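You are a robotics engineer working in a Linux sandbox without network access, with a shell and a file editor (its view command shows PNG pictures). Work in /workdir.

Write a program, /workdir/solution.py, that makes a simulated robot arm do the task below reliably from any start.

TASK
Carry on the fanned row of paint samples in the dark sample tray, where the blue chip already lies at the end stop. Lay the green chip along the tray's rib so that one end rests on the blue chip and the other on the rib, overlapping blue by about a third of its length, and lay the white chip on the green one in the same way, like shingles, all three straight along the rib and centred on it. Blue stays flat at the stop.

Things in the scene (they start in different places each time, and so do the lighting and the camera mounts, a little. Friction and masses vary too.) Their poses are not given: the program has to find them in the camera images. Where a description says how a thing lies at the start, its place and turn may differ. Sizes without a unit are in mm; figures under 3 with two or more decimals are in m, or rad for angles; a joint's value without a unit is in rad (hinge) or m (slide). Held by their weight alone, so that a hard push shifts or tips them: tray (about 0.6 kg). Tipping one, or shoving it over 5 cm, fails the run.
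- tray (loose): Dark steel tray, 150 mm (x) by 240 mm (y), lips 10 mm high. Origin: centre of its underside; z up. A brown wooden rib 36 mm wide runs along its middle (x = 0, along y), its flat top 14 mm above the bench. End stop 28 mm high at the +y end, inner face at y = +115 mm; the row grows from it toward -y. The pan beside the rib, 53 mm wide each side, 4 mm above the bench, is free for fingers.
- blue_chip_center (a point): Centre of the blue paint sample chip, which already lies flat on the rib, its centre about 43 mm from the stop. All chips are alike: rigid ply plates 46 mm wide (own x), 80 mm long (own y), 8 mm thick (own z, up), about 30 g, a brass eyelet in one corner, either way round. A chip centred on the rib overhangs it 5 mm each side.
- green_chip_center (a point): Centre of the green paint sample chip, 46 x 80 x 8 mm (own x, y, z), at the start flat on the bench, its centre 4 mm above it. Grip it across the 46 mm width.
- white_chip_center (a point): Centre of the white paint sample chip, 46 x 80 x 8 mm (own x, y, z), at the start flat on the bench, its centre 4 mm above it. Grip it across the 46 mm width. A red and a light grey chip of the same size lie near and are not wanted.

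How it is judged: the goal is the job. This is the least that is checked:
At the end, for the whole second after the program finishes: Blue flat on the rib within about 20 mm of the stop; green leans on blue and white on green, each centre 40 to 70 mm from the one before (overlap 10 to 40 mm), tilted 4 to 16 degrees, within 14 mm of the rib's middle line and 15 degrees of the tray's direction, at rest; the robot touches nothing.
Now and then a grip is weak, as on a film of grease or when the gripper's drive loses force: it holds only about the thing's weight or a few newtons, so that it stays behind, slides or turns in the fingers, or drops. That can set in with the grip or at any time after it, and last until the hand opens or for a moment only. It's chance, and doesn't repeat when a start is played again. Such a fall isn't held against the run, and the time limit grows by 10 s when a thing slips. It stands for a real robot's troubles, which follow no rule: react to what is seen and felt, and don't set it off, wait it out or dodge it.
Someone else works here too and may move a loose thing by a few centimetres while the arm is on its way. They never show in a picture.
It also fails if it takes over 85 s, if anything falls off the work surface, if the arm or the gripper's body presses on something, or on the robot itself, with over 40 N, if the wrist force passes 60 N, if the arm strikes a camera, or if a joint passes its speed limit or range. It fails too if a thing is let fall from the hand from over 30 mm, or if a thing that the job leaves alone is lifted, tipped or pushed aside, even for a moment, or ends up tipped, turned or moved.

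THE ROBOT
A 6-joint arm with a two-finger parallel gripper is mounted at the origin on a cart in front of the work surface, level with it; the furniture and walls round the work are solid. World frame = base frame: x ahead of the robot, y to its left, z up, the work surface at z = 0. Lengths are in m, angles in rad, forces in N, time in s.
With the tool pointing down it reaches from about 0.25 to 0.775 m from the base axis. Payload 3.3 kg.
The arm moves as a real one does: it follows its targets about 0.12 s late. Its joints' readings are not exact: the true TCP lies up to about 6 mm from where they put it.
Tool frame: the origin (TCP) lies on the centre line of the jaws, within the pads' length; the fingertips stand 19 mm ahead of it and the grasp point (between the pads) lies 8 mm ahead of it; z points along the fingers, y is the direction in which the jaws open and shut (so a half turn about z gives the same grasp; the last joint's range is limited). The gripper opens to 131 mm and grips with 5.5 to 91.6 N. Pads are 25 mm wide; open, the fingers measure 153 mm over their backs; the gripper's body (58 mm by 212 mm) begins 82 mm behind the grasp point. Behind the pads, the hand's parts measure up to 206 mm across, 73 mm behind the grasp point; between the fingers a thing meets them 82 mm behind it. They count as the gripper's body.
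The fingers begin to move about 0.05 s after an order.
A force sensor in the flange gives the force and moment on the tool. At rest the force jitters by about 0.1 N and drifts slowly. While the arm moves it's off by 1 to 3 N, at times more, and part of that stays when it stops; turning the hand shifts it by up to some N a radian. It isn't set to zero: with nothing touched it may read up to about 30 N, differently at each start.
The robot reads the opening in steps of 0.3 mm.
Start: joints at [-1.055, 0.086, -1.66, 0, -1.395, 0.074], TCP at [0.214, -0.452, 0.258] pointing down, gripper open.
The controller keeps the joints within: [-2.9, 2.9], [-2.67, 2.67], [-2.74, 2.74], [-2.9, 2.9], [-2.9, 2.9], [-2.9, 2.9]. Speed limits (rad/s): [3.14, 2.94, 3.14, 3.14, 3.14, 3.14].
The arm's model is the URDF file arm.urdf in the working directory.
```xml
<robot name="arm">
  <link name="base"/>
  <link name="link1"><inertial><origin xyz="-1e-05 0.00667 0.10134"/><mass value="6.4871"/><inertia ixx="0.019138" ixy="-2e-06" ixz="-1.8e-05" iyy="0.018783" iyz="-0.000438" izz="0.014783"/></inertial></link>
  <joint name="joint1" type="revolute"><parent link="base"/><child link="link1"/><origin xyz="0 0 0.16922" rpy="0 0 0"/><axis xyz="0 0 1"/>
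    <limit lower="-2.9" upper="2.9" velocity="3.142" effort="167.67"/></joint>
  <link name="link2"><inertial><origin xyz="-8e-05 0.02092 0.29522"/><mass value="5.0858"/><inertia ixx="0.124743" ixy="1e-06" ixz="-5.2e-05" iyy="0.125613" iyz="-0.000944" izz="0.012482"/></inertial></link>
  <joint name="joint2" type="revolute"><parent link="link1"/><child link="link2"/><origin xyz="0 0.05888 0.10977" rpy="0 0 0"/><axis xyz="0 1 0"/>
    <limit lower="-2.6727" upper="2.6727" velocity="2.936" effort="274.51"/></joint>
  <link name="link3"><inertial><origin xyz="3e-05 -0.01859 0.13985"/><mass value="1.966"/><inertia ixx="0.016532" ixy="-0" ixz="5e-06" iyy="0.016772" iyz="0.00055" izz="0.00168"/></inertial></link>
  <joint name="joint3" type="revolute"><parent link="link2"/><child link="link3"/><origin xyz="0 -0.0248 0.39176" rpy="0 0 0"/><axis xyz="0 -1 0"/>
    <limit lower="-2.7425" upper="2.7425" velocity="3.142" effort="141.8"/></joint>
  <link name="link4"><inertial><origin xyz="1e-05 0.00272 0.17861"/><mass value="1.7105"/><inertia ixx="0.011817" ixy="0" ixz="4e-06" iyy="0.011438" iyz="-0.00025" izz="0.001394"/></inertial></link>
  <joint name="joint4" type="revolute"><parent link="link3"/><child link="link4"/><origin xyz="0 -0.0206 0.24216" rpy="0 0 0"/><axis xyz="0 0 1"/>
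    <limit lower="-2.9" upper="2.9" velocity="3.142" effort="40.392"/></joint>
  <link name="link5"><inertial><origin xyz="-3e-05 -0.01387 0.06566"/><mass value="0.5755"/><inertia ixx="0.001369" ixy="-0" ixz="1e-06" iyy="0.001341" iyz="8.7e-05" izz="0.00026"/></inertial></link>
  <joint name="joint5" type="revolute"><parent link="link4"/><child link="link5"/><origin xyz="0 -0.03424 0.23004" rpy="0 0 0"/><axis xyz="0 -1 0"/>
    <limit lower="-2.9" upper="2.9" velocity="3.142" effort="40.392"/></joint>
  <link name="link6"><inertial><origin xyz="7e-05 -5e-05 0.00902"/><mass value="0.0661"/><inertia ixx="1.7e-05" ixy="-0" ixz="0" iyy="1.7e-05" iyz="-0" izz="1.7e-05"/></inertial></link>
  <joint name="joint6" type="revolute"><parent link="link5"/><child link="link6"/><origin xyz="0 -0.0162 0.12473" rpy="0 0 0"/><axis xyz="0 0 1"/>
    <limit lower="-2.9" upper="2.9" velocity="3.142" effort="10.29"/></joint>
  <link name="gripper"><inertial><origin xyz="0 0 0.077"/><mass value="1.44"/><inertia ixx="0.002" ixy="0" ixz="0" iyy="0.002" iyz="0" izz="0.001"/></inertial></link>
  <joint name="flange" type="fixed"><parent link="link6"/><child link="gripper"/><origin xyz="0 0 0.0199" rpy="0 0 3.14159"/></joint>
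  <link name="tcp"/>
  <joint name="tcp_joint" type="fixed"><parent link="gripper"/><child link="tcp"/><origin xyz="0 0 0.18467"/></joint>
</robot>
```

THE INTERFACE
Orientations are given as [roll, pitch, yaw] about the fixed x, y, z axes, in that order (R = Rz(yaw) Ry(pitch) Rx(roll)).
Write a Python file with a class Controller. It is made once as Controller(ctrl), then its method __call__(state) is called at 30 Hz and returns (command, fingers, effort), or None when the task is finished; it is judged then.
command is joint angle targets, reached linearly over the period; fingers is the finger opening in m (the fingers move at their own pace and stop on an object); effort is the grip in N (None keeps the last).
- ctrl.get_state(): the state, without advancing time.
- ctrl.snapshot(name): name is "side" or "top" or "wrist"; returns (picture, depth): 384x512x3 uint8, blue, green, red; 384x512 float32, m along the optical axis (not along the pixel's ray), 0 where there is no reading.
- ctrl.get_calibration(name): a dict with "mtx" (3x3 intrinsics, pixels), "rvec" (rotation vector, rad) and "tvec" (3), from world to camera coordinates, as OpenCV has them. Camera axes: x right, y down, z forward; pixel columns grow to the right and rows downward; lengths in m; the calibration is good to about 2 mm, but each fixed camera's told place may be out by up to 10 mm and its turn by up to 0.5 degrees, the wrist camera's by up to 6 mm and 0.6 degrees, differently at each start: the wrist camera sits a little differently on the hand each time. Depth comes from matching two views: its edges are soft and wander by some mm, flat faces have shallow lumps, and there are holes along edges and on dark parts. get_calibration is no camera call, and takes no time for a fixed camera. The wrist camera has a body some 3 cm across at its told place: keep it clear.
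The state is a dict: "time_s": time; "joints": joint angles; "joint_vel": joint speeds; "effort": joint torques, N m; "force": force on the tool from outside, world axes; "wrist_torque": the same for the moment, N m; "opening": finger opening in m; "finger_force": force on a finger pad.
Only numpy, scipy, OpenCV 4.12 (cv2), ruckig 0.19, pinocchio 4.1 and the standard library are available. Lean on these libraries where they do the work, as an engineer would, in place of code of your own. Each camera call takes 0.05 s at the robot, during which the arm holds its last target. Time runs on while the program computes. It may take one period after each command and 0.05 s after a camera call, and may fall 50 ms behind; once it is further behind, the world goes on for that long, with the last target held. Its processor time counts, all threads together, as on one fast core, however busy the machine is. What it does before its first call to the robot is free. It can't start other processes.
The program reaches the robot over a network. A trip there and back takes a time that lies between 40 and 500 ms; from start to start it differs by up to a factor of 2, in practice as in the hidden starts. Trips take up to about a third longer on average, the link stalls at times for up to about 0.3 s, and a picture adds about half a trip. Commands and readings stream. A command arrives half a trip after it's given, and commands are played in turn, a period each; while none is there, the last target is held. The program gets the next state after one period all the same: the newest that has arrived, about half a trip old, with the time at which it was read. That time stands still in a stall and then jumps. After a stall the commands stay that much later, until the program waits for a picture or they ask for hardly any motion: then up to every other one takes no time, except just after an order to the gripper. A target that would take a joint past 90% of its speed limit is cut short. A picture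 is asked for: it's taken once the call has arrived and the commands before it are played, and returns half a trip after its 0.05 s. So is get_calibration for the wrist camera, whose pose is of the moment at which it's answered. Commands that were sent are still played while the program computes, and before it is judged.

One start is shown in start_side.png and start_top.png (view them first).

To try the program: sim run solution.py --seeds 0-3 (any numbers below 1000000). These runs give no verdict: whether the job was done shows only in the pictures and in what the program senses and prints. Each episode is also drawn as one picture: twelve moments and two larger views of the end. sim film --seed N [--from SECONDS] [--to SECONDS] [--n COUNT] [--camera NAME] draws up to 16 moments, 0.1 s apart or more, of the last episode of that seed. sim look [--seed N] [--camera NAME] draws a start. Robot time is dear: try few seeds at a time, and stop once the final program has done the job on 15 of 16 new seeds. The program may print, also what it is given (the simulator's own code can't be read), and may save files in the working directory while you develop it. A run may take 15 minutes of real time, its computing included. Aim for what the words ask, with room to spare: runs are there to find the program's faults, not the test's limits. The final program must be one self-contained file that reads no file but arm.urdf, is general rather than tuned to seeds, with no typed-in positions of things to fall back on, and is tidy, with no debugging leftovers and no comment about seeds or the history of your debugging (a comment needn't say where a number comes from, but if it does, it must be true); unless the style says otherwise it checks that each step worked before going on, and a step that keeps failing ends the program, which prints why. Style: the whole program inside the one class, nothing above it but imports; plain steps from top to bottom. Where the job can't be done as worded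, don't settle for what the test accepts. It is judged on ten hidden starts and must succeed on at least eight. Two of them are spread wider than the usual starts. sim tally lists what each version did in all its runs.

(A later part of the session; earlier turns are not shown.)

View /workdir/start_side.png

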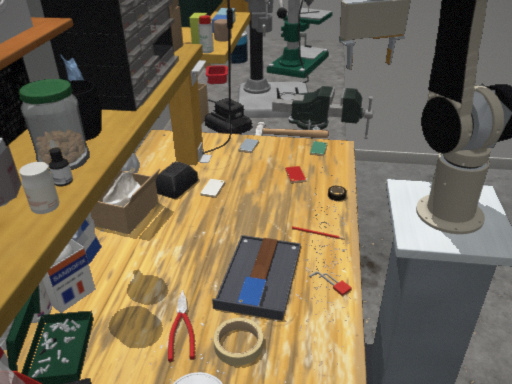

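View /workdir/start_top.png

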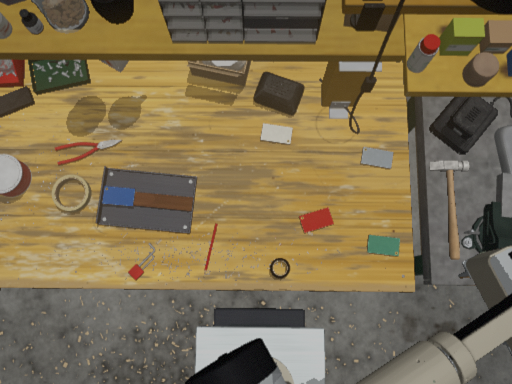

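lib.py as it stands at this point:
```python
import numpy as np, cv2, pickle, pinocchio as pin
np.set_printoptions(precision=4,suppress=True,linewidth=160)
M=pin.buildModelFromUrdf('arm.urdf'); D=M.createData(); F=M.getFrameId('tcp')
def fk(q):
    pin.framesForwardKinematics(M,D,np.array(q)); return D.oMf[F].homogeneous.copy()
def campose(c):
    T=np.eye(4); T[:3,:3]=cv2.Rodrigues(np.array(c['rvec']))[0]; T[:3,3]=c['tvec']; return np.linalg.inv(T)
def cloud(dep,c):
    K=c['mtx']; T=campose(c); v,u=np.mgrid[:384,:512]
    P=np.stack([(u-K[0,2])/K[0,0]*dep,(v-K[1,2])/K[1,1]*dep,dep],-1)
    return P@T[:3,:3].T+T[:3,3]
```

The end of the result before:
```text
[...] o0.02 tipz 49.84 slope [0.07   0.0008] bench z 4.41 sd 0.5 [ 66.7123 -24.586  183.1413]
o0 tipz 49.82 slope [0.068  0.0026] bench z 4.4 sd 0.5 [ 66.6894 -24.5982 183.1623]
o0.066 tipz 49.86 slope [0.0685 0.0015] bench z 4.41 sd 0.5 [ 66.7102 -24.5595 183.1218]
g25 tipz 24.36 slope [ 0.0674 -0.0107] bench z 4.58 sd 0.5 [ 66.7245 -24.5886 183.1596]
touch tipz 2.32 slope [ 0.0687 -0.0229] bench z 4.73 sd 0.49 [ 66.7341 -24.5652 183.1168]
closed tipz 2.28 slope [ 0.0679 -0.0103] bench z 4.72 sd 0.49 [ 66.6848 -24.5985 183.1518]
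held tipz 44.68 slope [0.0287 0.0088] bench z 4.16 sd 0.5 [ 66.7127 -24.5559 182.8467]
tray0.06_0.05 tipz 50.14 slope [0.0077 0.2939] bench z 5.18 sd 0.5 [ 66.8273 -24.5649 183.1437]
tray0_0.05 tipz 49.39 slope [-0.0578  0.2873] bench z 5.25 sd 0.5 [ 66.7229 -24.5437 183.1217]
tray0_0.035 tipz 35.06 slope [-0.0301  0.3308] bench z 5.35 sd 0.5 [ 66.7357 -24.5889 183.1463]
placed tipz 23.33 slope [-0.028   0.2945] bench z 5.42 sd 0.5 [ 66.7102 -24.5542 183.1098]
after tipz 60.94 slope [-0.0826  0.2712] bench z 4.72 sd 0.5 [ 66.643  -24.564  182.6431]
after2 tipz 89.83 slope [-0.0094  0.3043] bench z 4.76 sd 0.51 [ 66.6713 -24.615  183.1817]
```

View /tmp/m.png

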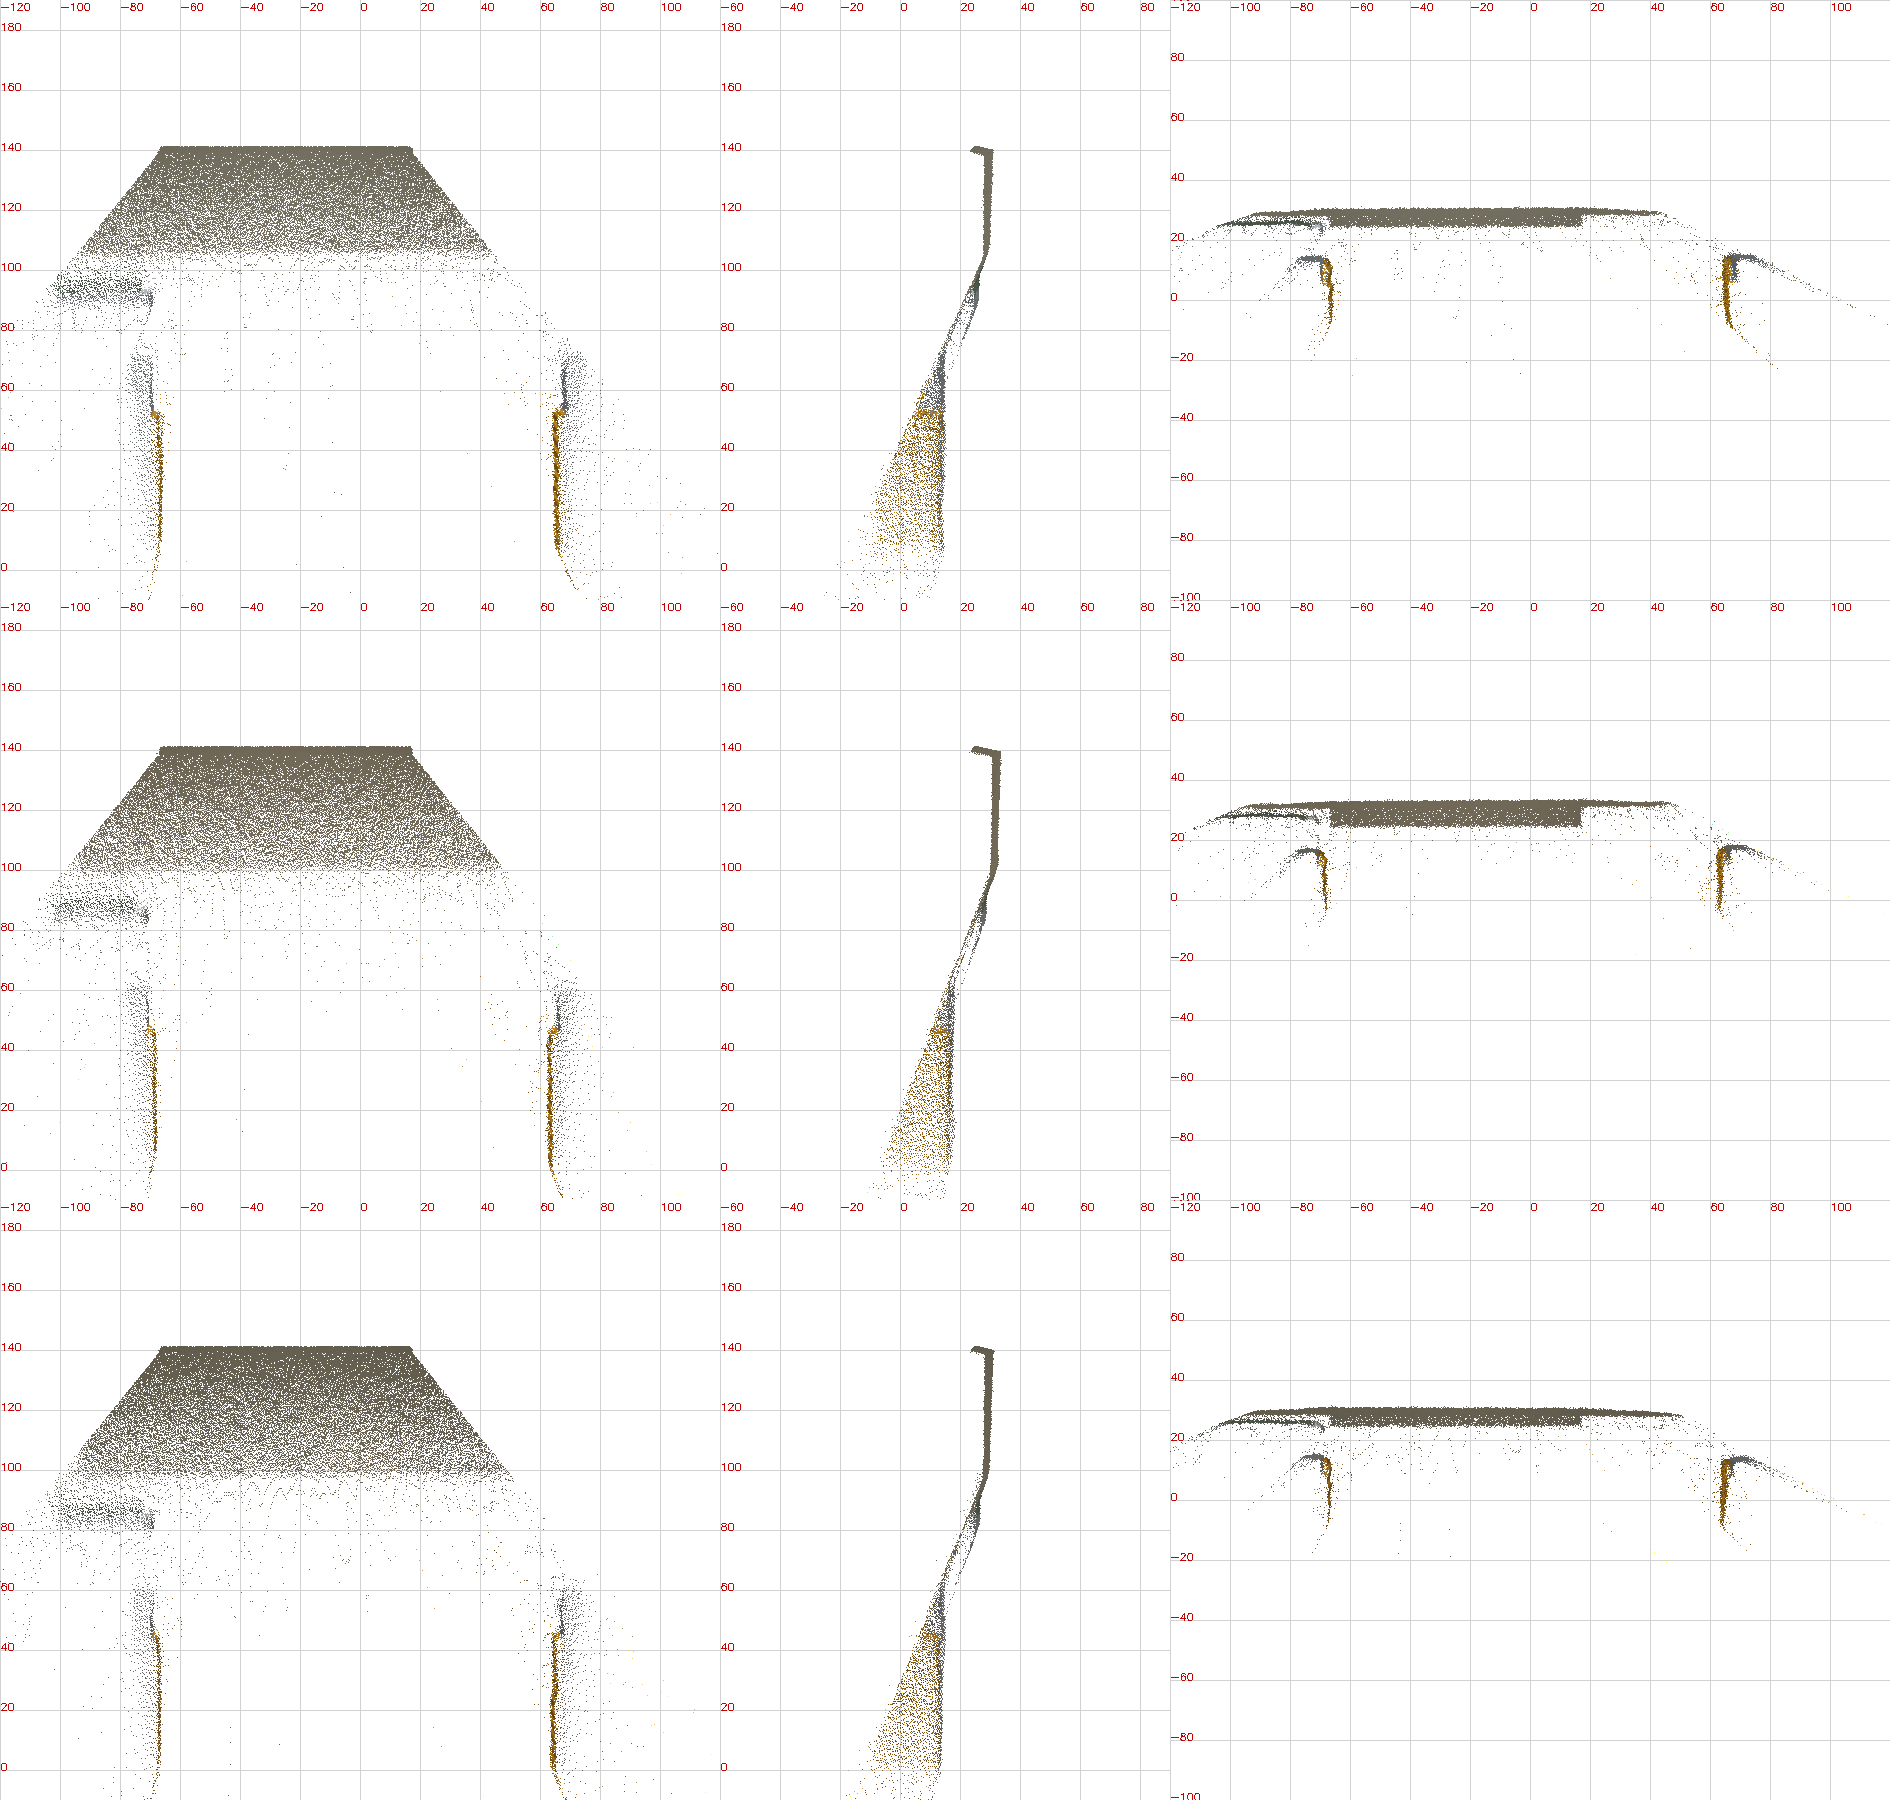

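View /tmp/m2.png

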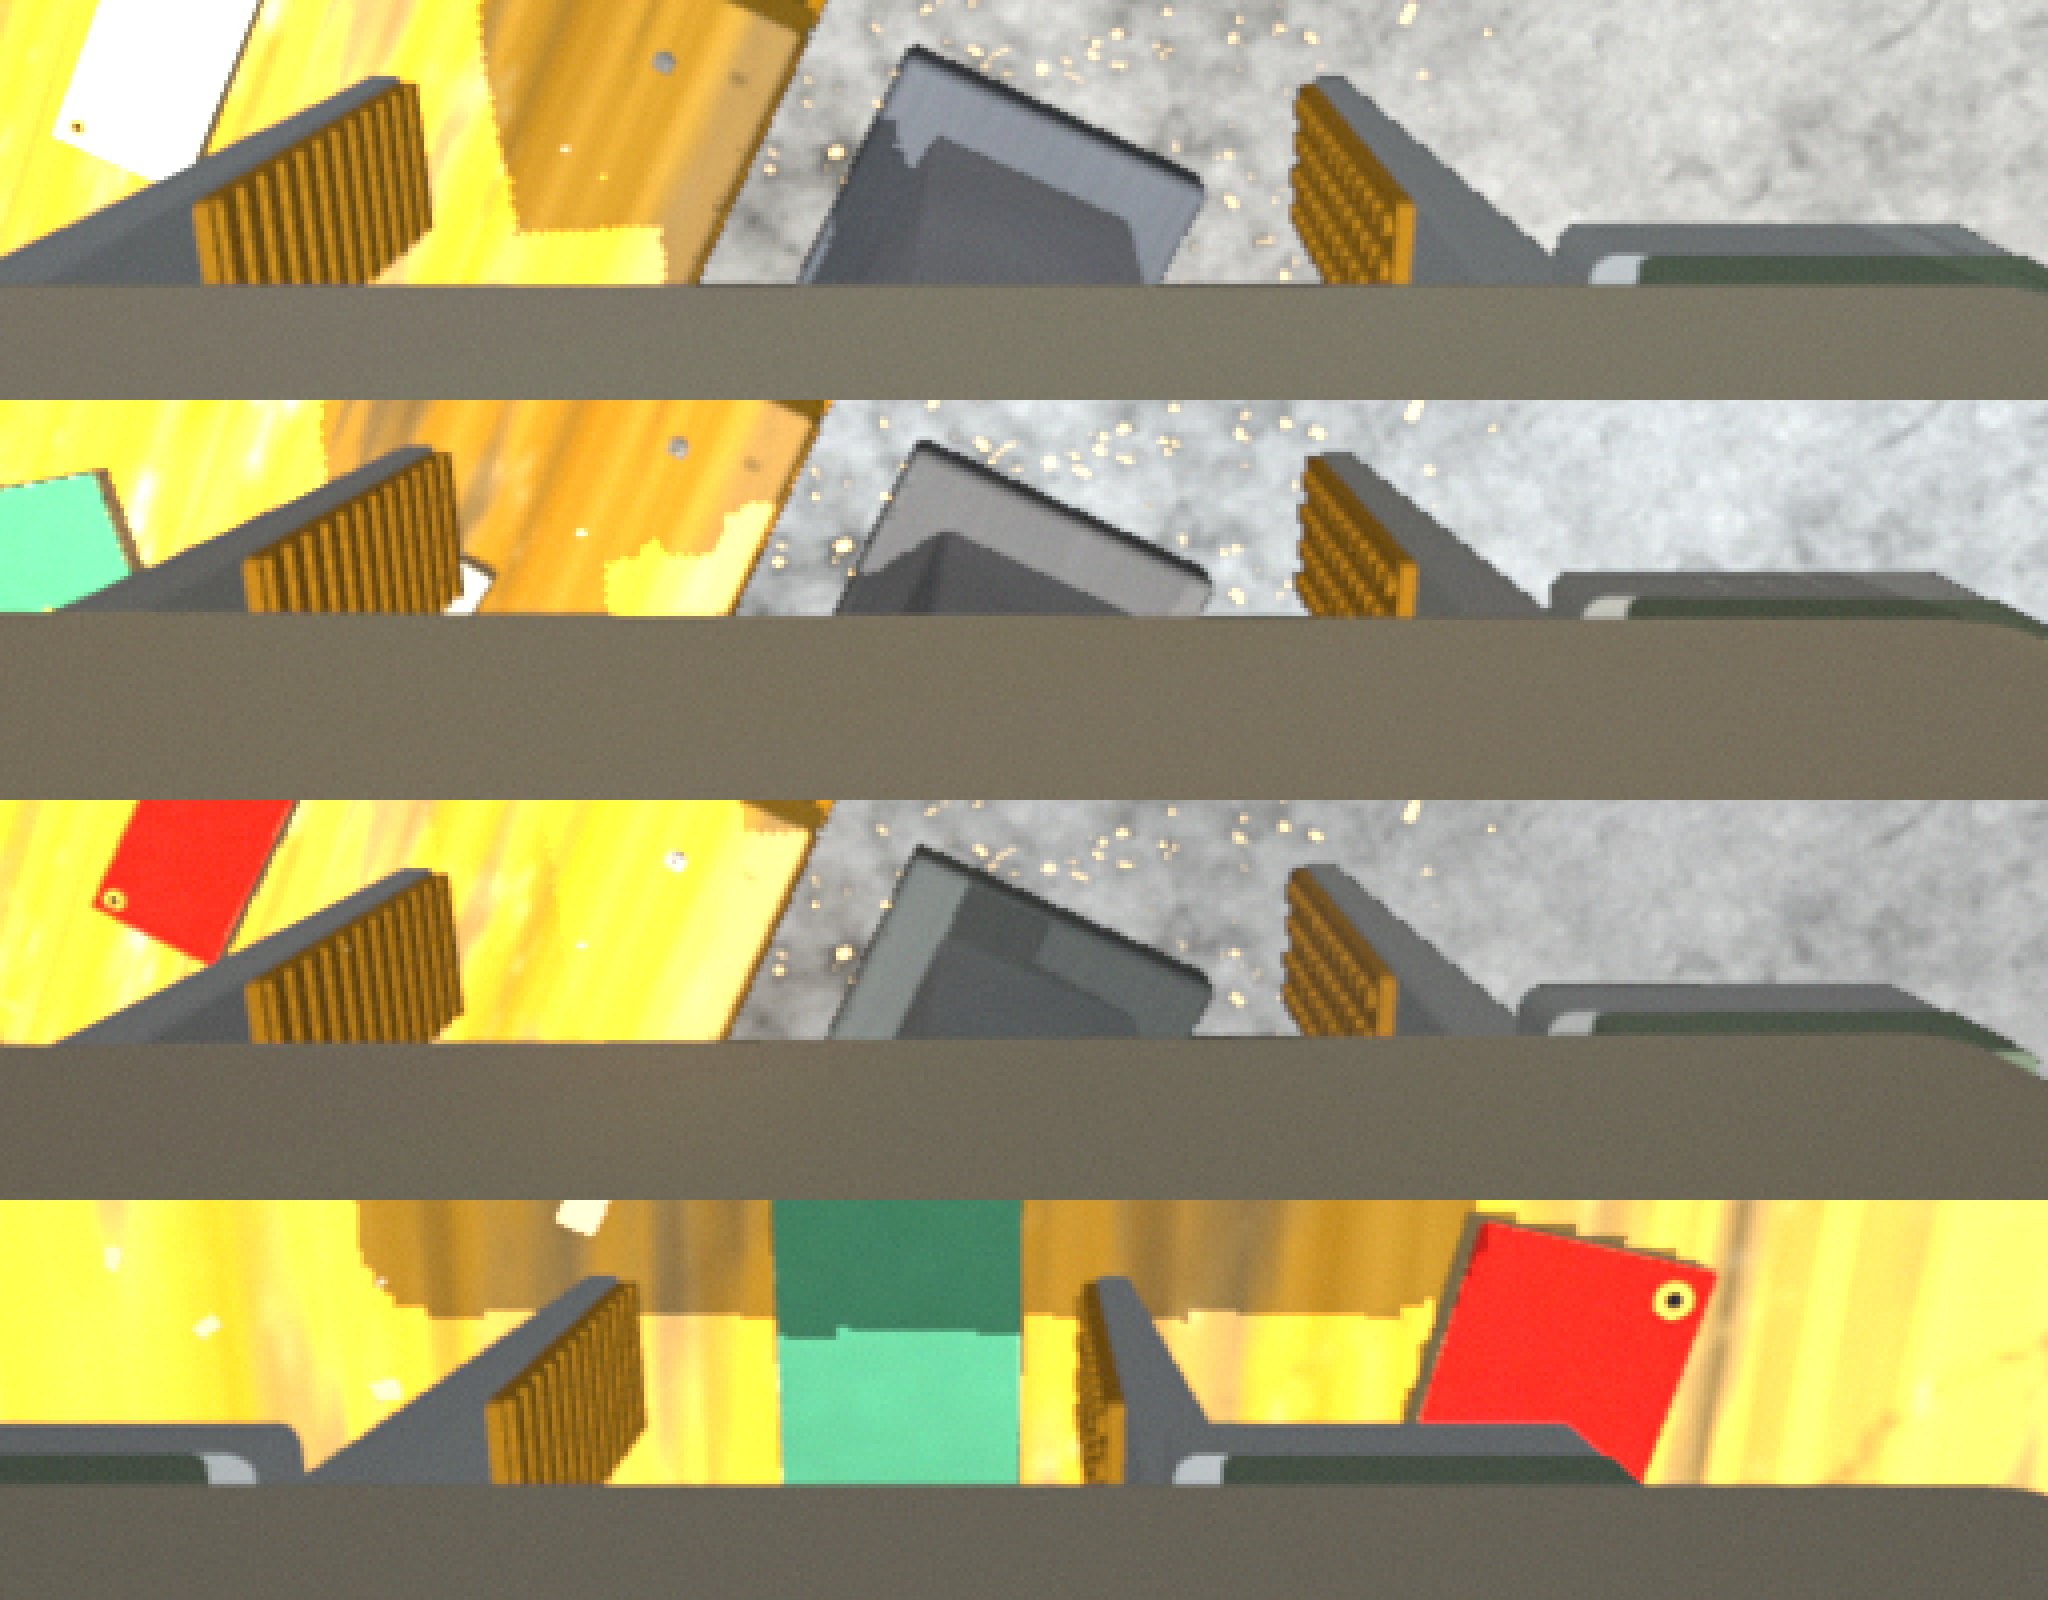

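```bash
cd /workdir; cat > a4.py <<'E'
from lib import *
import glob
S,L=pickle.load(open('data/p1_0.pkl','rb'))
TIP=np.diag([1.,-1,-1,1]); TIP[2,3]=.019
shots=[(s['im'],s['dep'],s['cal'],s['st']) for s in S[1:5]]
for k in range(2):
    d=pickle.load(open(f'data/p0_{k}.pkl','rb')); shots.append((*d['wrist'][0],d['wrist'][1],d['st']))
for im,dep,cal,st in shots:
    T=np.linalg.inv(fk(st['joints'])@TIP); P=(cloud(dep,cal)@T[:3,:3].T+T[:3,3])*1e3
    h=cv2.cvtColor(im,cv2.COLOR_BGR2HSV); x,y,z=P.transpose(2,0,1)
    fing=(dep>0)&(z>12)&(z<66)&(abs(abs(y)-68)<15)&(abs(x)<25)
    pad=fing&(h[...,1]>150)
    o=[]
    for side in(y>0,y<0):
        m=pad&side; top=np.percentile(z[m],95)
        o+=[np.median(y[m&(z<top-5)]),top,np.median(z[m&(z>top-2)]),np.median(x[fing&side&(h[...,1]<80)&(z<top-5)]),m.sum()]
    print(np.round(o,2), np.percentile(h[pad],[5,50,95],axis=0).ravel())
# colour statistics in top views
def ratio(im,m):
    R=im[...,2].astype('f4'); k=lambda n:np.ones((n,n),'u1')
    inn=cv2.erode(m,k(3)).astype('f4'); out=(cv2.dilate(m,k(11))-cv2.dilate(m,k(5))).astype('f4'); edge=(m-cv2.erode(m,k(3)))>0
    b=lambda a:cv2.blur(a,(11,11))[edge]+1e-6
    return np.percentile(b(R*inn)/b(inn)/(b(R*out)/b(out)),[30,50])
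for f in sorted(glob.glob('looks/top*')):
    im=cv2.imread(f); h=cv2.cvtColor(im,cv2.COLOR_BGR2HSV); s=f[10:12]
    for name,lo,hi in(('p',(0,0,50),(180,70,255)),('g',(50,50,30),(95,255,255)),('b',(98,90,30),(125,255,255))):
        m=cv2.morphologyEx(cv2.inRange(h,lo,hi),cv2.MORPH_OPEN,np.ones((3,3),'u1')); m[:100]=0;m[285:]=0;m[:,425:]=0;m[:,80:81]=0
        n,l,stt,_=cv2.connectedComponentsWithStats(m)
        for k in range(1,n):
            if 300<stt[k,4]<800 and stt[k,0]>80:
                mm=(l==k).astype('u1'); s+=f' |{name} {stt[k,4]} {np.median(h[l==k],0).astype(int)}'+(f' {ratio(im,mm).round(2)}' if name=='p' else '')
            elif name=='p' and stt[k,4]>1500 and stt[k,0]>85 and stt[k,1]>100 and stt[k,0]<300: s+=f' |T {stt[k,4]} {np.percentile(h[l==k][:,1],[50,90]).astype(int)}'
    print(s)
E
python3 a4.py
```

```text
[  65.48   52.53   52.23   14.31 1690.    -66.65   52.07   51.65   13.42  888.  ] [ 19. 197.  66.  19. 213.  89.  20. 226. 126.]
[  65.38   52.71   52.38   14.36 1690.    -66.51   52.05   51.64   13.62  895.  ] [ 19. 197.  53.  20. 219.  71.  20. 238. 102.]
[  65.53   52.38   52.2    14.25 1697.    -66.45   52.16   51.83   13.41  894.  ] [ 19. 198.  59.  19. 216.  77.  20. 234. 109.]
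[  65.39   52.49   52.33   14.36 1689.    -66.53   52.11   51.75   13.52  909.  ] [ 19. 198.  63.  20. 215.  82.  20. 230. 116.]
[ 63.37  46.25  46.04  17.29 998.   -68.54  47.    46.59  16.39 592.  ] [ 18.   196.    64.    19.   215.    86.    20.   228.55 125.55]
[  64.73   44.98   44.66   13.12 1017.    -66.93   45.16   44.56   13.96  557.  ] [ 17. 166.  62.  19. 209.  81.  20. 229. 114.]
10 |p 307 [ 17  12 172] [0.95 1.02] |p 473 [ 60   4 131] [0.71 0.74] |T 1809 [11 21] |T 1938 [11 20] |p 535 [ 24  13 211] [1.21 1.22] |g 433 [ 73  97 117] |b 487 [108 139 146]
11 |p 323 [ 18   6 153] [0.92 0.97] |p 793 [ 18  17 109] [0.7  1.51] |p 509 [ 93  18 125] [0.7  0.73] |p 547 [ 11  13 198] [1.17 1.19] |p 692 [120  16  79] [0.66 0.97] |T 1820 [16 20] |g 491 [ 76 106  96] |b 519 [108 169  89]
12 |p 306 [ 67   6 151] [0.87 1.02] |T 1726 [18 23] |p 507 [113   8 151] [0.83 0.87] |T 1854 [17 22] |p 547 [105   3 190] [1.1  1.11] |g 467 [ 75 100 128] |b 502 [107 167 139]
13 |p 548 [ 21  11 186] [1.09 1.1 ] |T 1992 [ 8 16] |p 533 [ 80   9 138] [0.82 0.84] |T 2020 [ 8 14] |g 494 [ 69  84 125] |b 514 [109 142 133]
14 |p 322 [ 17  11 169] [0.95 0.99] |p 523 [ 30  14 197] [1.09 1.12] |T 1748 [ 3 10] |T 1973 [ 3 10] |p 532 [75 10 75] [0.62 0.72] |g 485 [ 73  94 108] |b 523 [107 160 140]
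15 |p 324 [ 23   9 144] [0.85 1.02] |p 503 [ 66  11 138] [0.78 0.79] |p 537 [ 90   1 175] [1.01 1.01] |T 1849 [13 27] |T 1970 [11 20] |g 503 [ 69  76 136] |b 514 [109 131 134]
16 |p 342 [30  3 92] [0.95 1.17] |p 319 [ 60  11 146] [0.85 1.04] |T 1755 [11 16] |p 552 [102   7 187] [1.06 1.11] |p 533 [100   6 141] [0.82 0.85] |T 1872 [ 9 15] |g 463 [ 73 104 120] |b 521 [107 167 154]
17 |p 482 [18 58 58] [0.63 0.74] |p 664 [30 30 97] [0.65 1.06] |T 1731 [27 41] |p 420 [60 66 95] [0.44 0.45] |T 1892 [24 34] |p 515 [ 34  16 129] [0.81 0.84] |p 567 [ 40  14 175] [1.09 1.1 ] |g 461 [61 66 95] |b 494 [108 132 110]
18 |p 584 [21 21 57] [0.62 0.71] |p 318 [ 20  12 147] [0.95 1.04] |p 484 [ 83   8 125] [0.76 0.78] |T 1692 [ 8 13] |T 1863 [ 9 13] |p 567 [ 33  13 189] [1.17 1.19] |g 461 [ 73 102 108] |b 492 [108 166 112]
19 |p 315 [ 40   7 150] [0.91 1.06] |p 485 [ 75  12 125] [0.71 0.73] |T 1715 [15 27] |T 1827 [13 21] |p 553 [ 24   5 188] [1.12 1.17] |g 467 [ 75  98 113] |b 475 [109 136 126]
20 |p 742 [ 19  27 108] [0.71 1.27] |T 2775 [10 14] |p 498 [ 12  10 122] [0.77 0.79] |p 523 [ 21  25 109] [1.07 1.12] |g 408 [65 68 99] |b 519 [108 162 121]
21 |p 318 [ 20   9 141] [0.88 1.03] |T 1717 [11 29] |T 1927 [ 9 20] |p 548 [105   5 188] [1.11 1.13] |p 537 [107  13 135] [0.78 0.8 ] |g 444 [ 71  91 121] |b 477 [109 137 145]
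22 |p 319 [ 30  13 140] [0.84 0.97] |p 648 [18 12 73] [0.82 0.97] |T 1682 [ 8 14] |p 492 [ 83  12 148] [0.8  0.81] |T 1856 [ 9 14] |p 543 [111   9 187] [1.03 1.04] |g 449 [ 72  98 118] |b 490 [107 166 134]
23 |p 305 [ 19  20 145] [1.05 1.21] |p 471 [60  3 90] [0.63 0.64] |T 1624 [10 14] |p 506 [ 16  24 168] [1.11 1.15] |g 481 [ 72 100  88] |b 513 [107 163 118]
24 |T 1649 [19 25] |p 538 [113   5 162] [1.01 1.02] |T 1859 [13 22] |p 541 [ 18   6 131] [0.83 0.84] |g 456 [ 76  99 116] |b 499 [108 157 143]
25 |p 692 [ 17  30 121] [0.73 1.14] |T 1754 [15 42] |T 1850 [13 34] |p 541 [ 17  14 167] [1.02 1.05] |p 536 [ 15   2 132] [0.85 0.87] |g 442 [ 63  70 118] |b 479 [108 133 133]
26 |p 324 [ 21   9 150] [0.93 1.05] |p 495 [ 81  14 128] [0.74 0.76] |T 1696 [12 15] |T 1908 [12 17] |p 544 [ 34   8 183] [1.11 1.13] |g 461 [ 72  85 117] |b 499 [108 154 134]
27 |p 322 [ 47   8 137] [0.88 1.09] |p 490 [110   6 128] [0.74 0.75] |T 1567 [13 17] |T 1825 [10 16] |p 539 [ 98   4 184] [1.11 1.13] |g 445 [ 74 103 113] |b 495 [107 167 131]
28 |p 322 [105   5 154] [0.89 1.03] |p 520 [ 30   1 191] [1.11 1.16] |T 1745 [19 25] |T 1814 [19 24] |p 549 [ 98  20 139] [0.77 0.8 ] |g 482 [ 77 107 126] |b 523 [108 171 131]
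29 |p 313 [ 24  12 152] [0.92 0.99] |T 1652 [3 9] |T 1826 [3 7] |p 533 [ 19  16 193] [1.16 1.18] |p 531 [ 42   4 123] [0.72 0.74] |g 438 [ 72  98 101] |b 478 [107 164 129]
30 |p 321 [ 30   4 148] [0.93 1.06] |p 517 [ 18   9 173] [1.1  1.14] |T 1674 [ 7 20] |T 1895 [ 7 16] |p 514 [100  16 124] [0.75 0.78] |g 463 [ 77 104 110] |b 497 [108 149 127]
31 |p 322 [ 96  15 150] [0.85 0.99] |p 736 [ 53  10 106] [0.61 2.16] |T 1586 [13 18] |p 500 [ 68   7 154] [0.87 0.91] |p 526 [101  12 194] [1.05 1.08] |T 1753 [13 16] |g 493 [ 75  97 133] |b 497 [106 165 145]
32 |p 308 [105  11 132] [0.83 0.9 ] |T 1772 [27 32] |p 507 [ 95  20 136] [0.79 0.79] |p 538 [105   6 163] [1.01 1.03] |T 1920 [27 32] |g 487 [ 77 105 115] |b 527 [107 173 138]
33 |p 332 [100   7 143] [0.86 1.08] |T 1658 [24 29] |p 503 [120   1 177] [1.08 1.1 ] |T 1845 [24 28] |p 544 [101  20 143] [0.77 0.79] |g 456 [ 77 108 106] |b 494 [107 173 138]
34 |p 503 [ 30   9 136] [0.76 0.76] |T 1833 [28 41] |p 555 [110   4 183] [1.04 1.08] |T 1946 [26 36] |p 501 [ 59  63 113] [0.5  0.51] |g 481 [ 59  63 113] |b 509 [109 122 134]
35 |p 306 [ 33  15 151] [0.87 0.98] |p 414 [ 62  64 107] [0.49 0.51] |T 1841 [15 29] |p 502 [ 60   9 133] [0.77 0.77] |T 1937 [14 23] |p 572 [ 90   5 186] [1.09 1.13] |g 455 [ 62  64 107] |b 508 [109 121 120]
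36 |p 503 [18 58 56] [0.58 0.63] |p 320 [ 23  14 145] [0.86 1.03] |p 535 [105   7 178] [1.01 1.02] |T 1811 [12 22] |p 532 [ 50   9 135] [0.78 0.78] |T 1967 [ 9 17] |g 451 [ 64  76 107] |b 520 [107 146 139]
37 |p 301 [ 60   7 143] [0.85 0.94] |p 727 [30  8 92] [0.6  1.49] |T 1661 [16 20] |T 1858 [16 20] |p 526 [ 75   9 138] [0.82 0.83] |p 573 [ 90   3 172] [1.05 1.08] |g 465 [ 75 105 109] |b 518 [106 169 131]
38 |p 333 [ 21  16 137] [0.89 1.16] |T 1662 [10 16] |p 519 [ 85  14 129] [0.75 0.77] |T 1916 [10 16] |p 568 [105   5 168] [1.05 1.08] |g 478 [ 68  83 105] |b 513 [108 156 141]
39 |p 308 [108  12 151] [0.86 1.01] |p 531 [110   9 191] [1.01 1.03] |T 1759 [ 9 14] |T 1881 [ 9 14] |p 528 [105  12 145] [0.79 0.84] |g 514 [ 75 103 121] |b 536 [107 165 147]
40 |p 336 [ 24  10 147] [0.93 1.07] |T 1725 [ 6 12] |p 527 [ 85  12 125] [0.73 0.75] |p 543 [100   4 189] [1.11 1.15] |T 1910 [ 6 12] |g 511 [ 67  83 108] |b 510 [108 152 136]
41 |p 513 [ 27  12 188] [1.13 1.19] |T 1747 [ 7 28] |p 430 [ 54  63 108] [0.53 0.56] |p 524 [ 78   8 133] [0.8  0.81] |T 1944 [ 7 13] |g 303 [ 61  62 108] |b 521 [107 159 124]
42 |p 301 [17 52 67] [1.1  1.27] |p 316 [ 20   9 142] [0.88 1.05] |T 1807 [ 5 20] |T 1893 [ 8 15] |p 536 [ 86  14 143] [0.83 0.83] |p 557 [105   3 174] [1.05 1.06] |g 468 [ 68  77 125] |b 494 [110 135 126]
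43 |p 304 [105  18 155] [0.86 0.96] |p 632 [38  9 95] [0.96 1.32] |p 693 [ 45   7 103] [0.6  1.42] |p 494 [ 40   9 138] [0.76 0.79] |p 517 [107  12 192] [1.02 1.03] |T 1731 [3 9] |T 1908 [ 3 10] |g 492 [ 71  98 128] |b 510 [107 160 143]
44 |p 330 [ 30   8 146] [0.89 0.97] |p 535 [ 21  19 186] [1.12 1.15] |T 1571 [ 4 10] |p 530 [102  10 121] [0.71 0.74] |T 1693 [ 4 11] |g 466 [ 74 105 105] |b 542 [107 166 131]
45 |p 317 [ 23  11 144] [0.92 1.  ] |p 341 [128  10  77] [0.82 1.46] |p 548 [ 18  15 189] [1.19 1.21] |p 518 [ 75   7 112] [0.72 0.74] |g 463 [ 73 105  94] |b 498 [108 169  75]
46 |p 662 [18 14 96] [0.62 1.34] |T 1690 [4 9] |p 506 [120   4 119] [0.69 0.7 ] |T 1937 [3 9] |p 566 [ 90   4 170] [1.08 1.24] |g 471 [ 63  68 108] |b 500 [107 166 134]
47 |T 1718 [23 29] |p 528 [110  16 127] [0.74 0.78] |T 1921 [23 28] |p 599 [ 18   1 177] [1.12 1.13] |g 479 [ 75 105 111] |b 507 [107 173 123]
48 |p 308 [103  16 153] [0.86 0.98] |p 761 [ 30  24 105] [0.63 1.56] |T 1784 [ 9 14] |p 477 [ 43  13 133] [0.71 0.72] |p 561 [ 48   7 190] [1.05 1.08] |g 456 [ 72  99 116] |b 479 [107 160 122]
49 |p 318 [ 23  10 138] [0.88 0.96] |T 1649 [ 7 17] |p 764 [24 13 95] [0.89 1.72] |p 527 [105   4 175] [1.15 1.18] |T 1867 [ 4 10] |p 514 [109  19 116] [0.7  0.71] |g 485 [ 72  92 107] |b 485 [109 146 118]
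50 |p 312 [ 15  11 161] [0.92 1.02] |p 794 [ 15  23 109] [0.69 1.47] |p 525 [ 30  10 200] [1.17 1.23] |T 1656 [ 6 10] |T 1790 [6 9] |p 519 [ 73  15 135] [0.76 0.77] |g 467 [ 73  99 109] |b 518 [108 164 141]
51 |p 320 [ 90  14 141] [0.84 0.96] |p 761 [90  5 95] [0.58 1.54] |p 526 [105   9 178] [1.01 1.05] |T 1771 [ 6 11] |T 1949 [ 6 10] |p 524 [ 70   6 126] [0.73 0.74] |g 460 [ 71 103 110] |b 536 [106 164 130]
52 |p 311 [ 18  10 174] [0.94 0.99] |T 1656 [ 9 13] |p 500 [ 30   2 131] [0.77 0.78] |T 1866 [ 9 13] |p 526 [ 21  14 180] [1.08 1.11] |g 501 [ 74  98 119] |b 491 [107 162 125]
53 |p 324 [ 18   6 158] [1.02 1.06] |p 499 [ 90   8 128] [0.76 0.81] |T 1832 [13 17] |p 553 [ 23  11 187] [1.16 1.18] |T 1927 [13 17] |g 483 [ 74  98 105] |b 513 [108 169 115]
54 |p 304 [ 18   9 140] [0.86 0.95] |p 799 [ 15  19 105] [0.65 1.42] |p 483 [ 15   2 132] [0.8  0.81] |p 334 [ 64  68 127] [0.57 0.61] |p 512 [150   1 177] [1.02 1.02] |T 1799 [11 25] |T 1910 [10 22] |g 448 [ 65  68 127] |b 518 [109 143 146]
55 |p 315 [ 90  12 133] [0.85 0.98] |T 1622 [ 9 15] |p 603 [38  8 94] [0.62 1.25] |T 1782 [ 9 13] |p 556 [105   9 178] [1.14 1.18] |p 533 [ 95   9 116] [0.71 0.72] |g 477 [ 73 110 112] |b 511 [107 171 129]
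56 |p 311 [ 90   6 161] [0.93 1.02] |p 528 [100   3 202] [1.16 1.17] |T 1692 [18 23] |T 1859 [18 22] |p 513 [ 99  16 111] [0.65 0.68] |g 452 [ 73 102 111] |b 511 [108 169 140]
57 |p 322 [ 85   7 137] [0.87 1.02] |p 502 [ 90   3 173] [1.07 1.16] |T 1709 [20 26] |p 500 [ 90  17 117] [0.69 0.69] |T 1868 [20 25] |g 478 [ 74 112  96] |b 512 [107 173 134]
```

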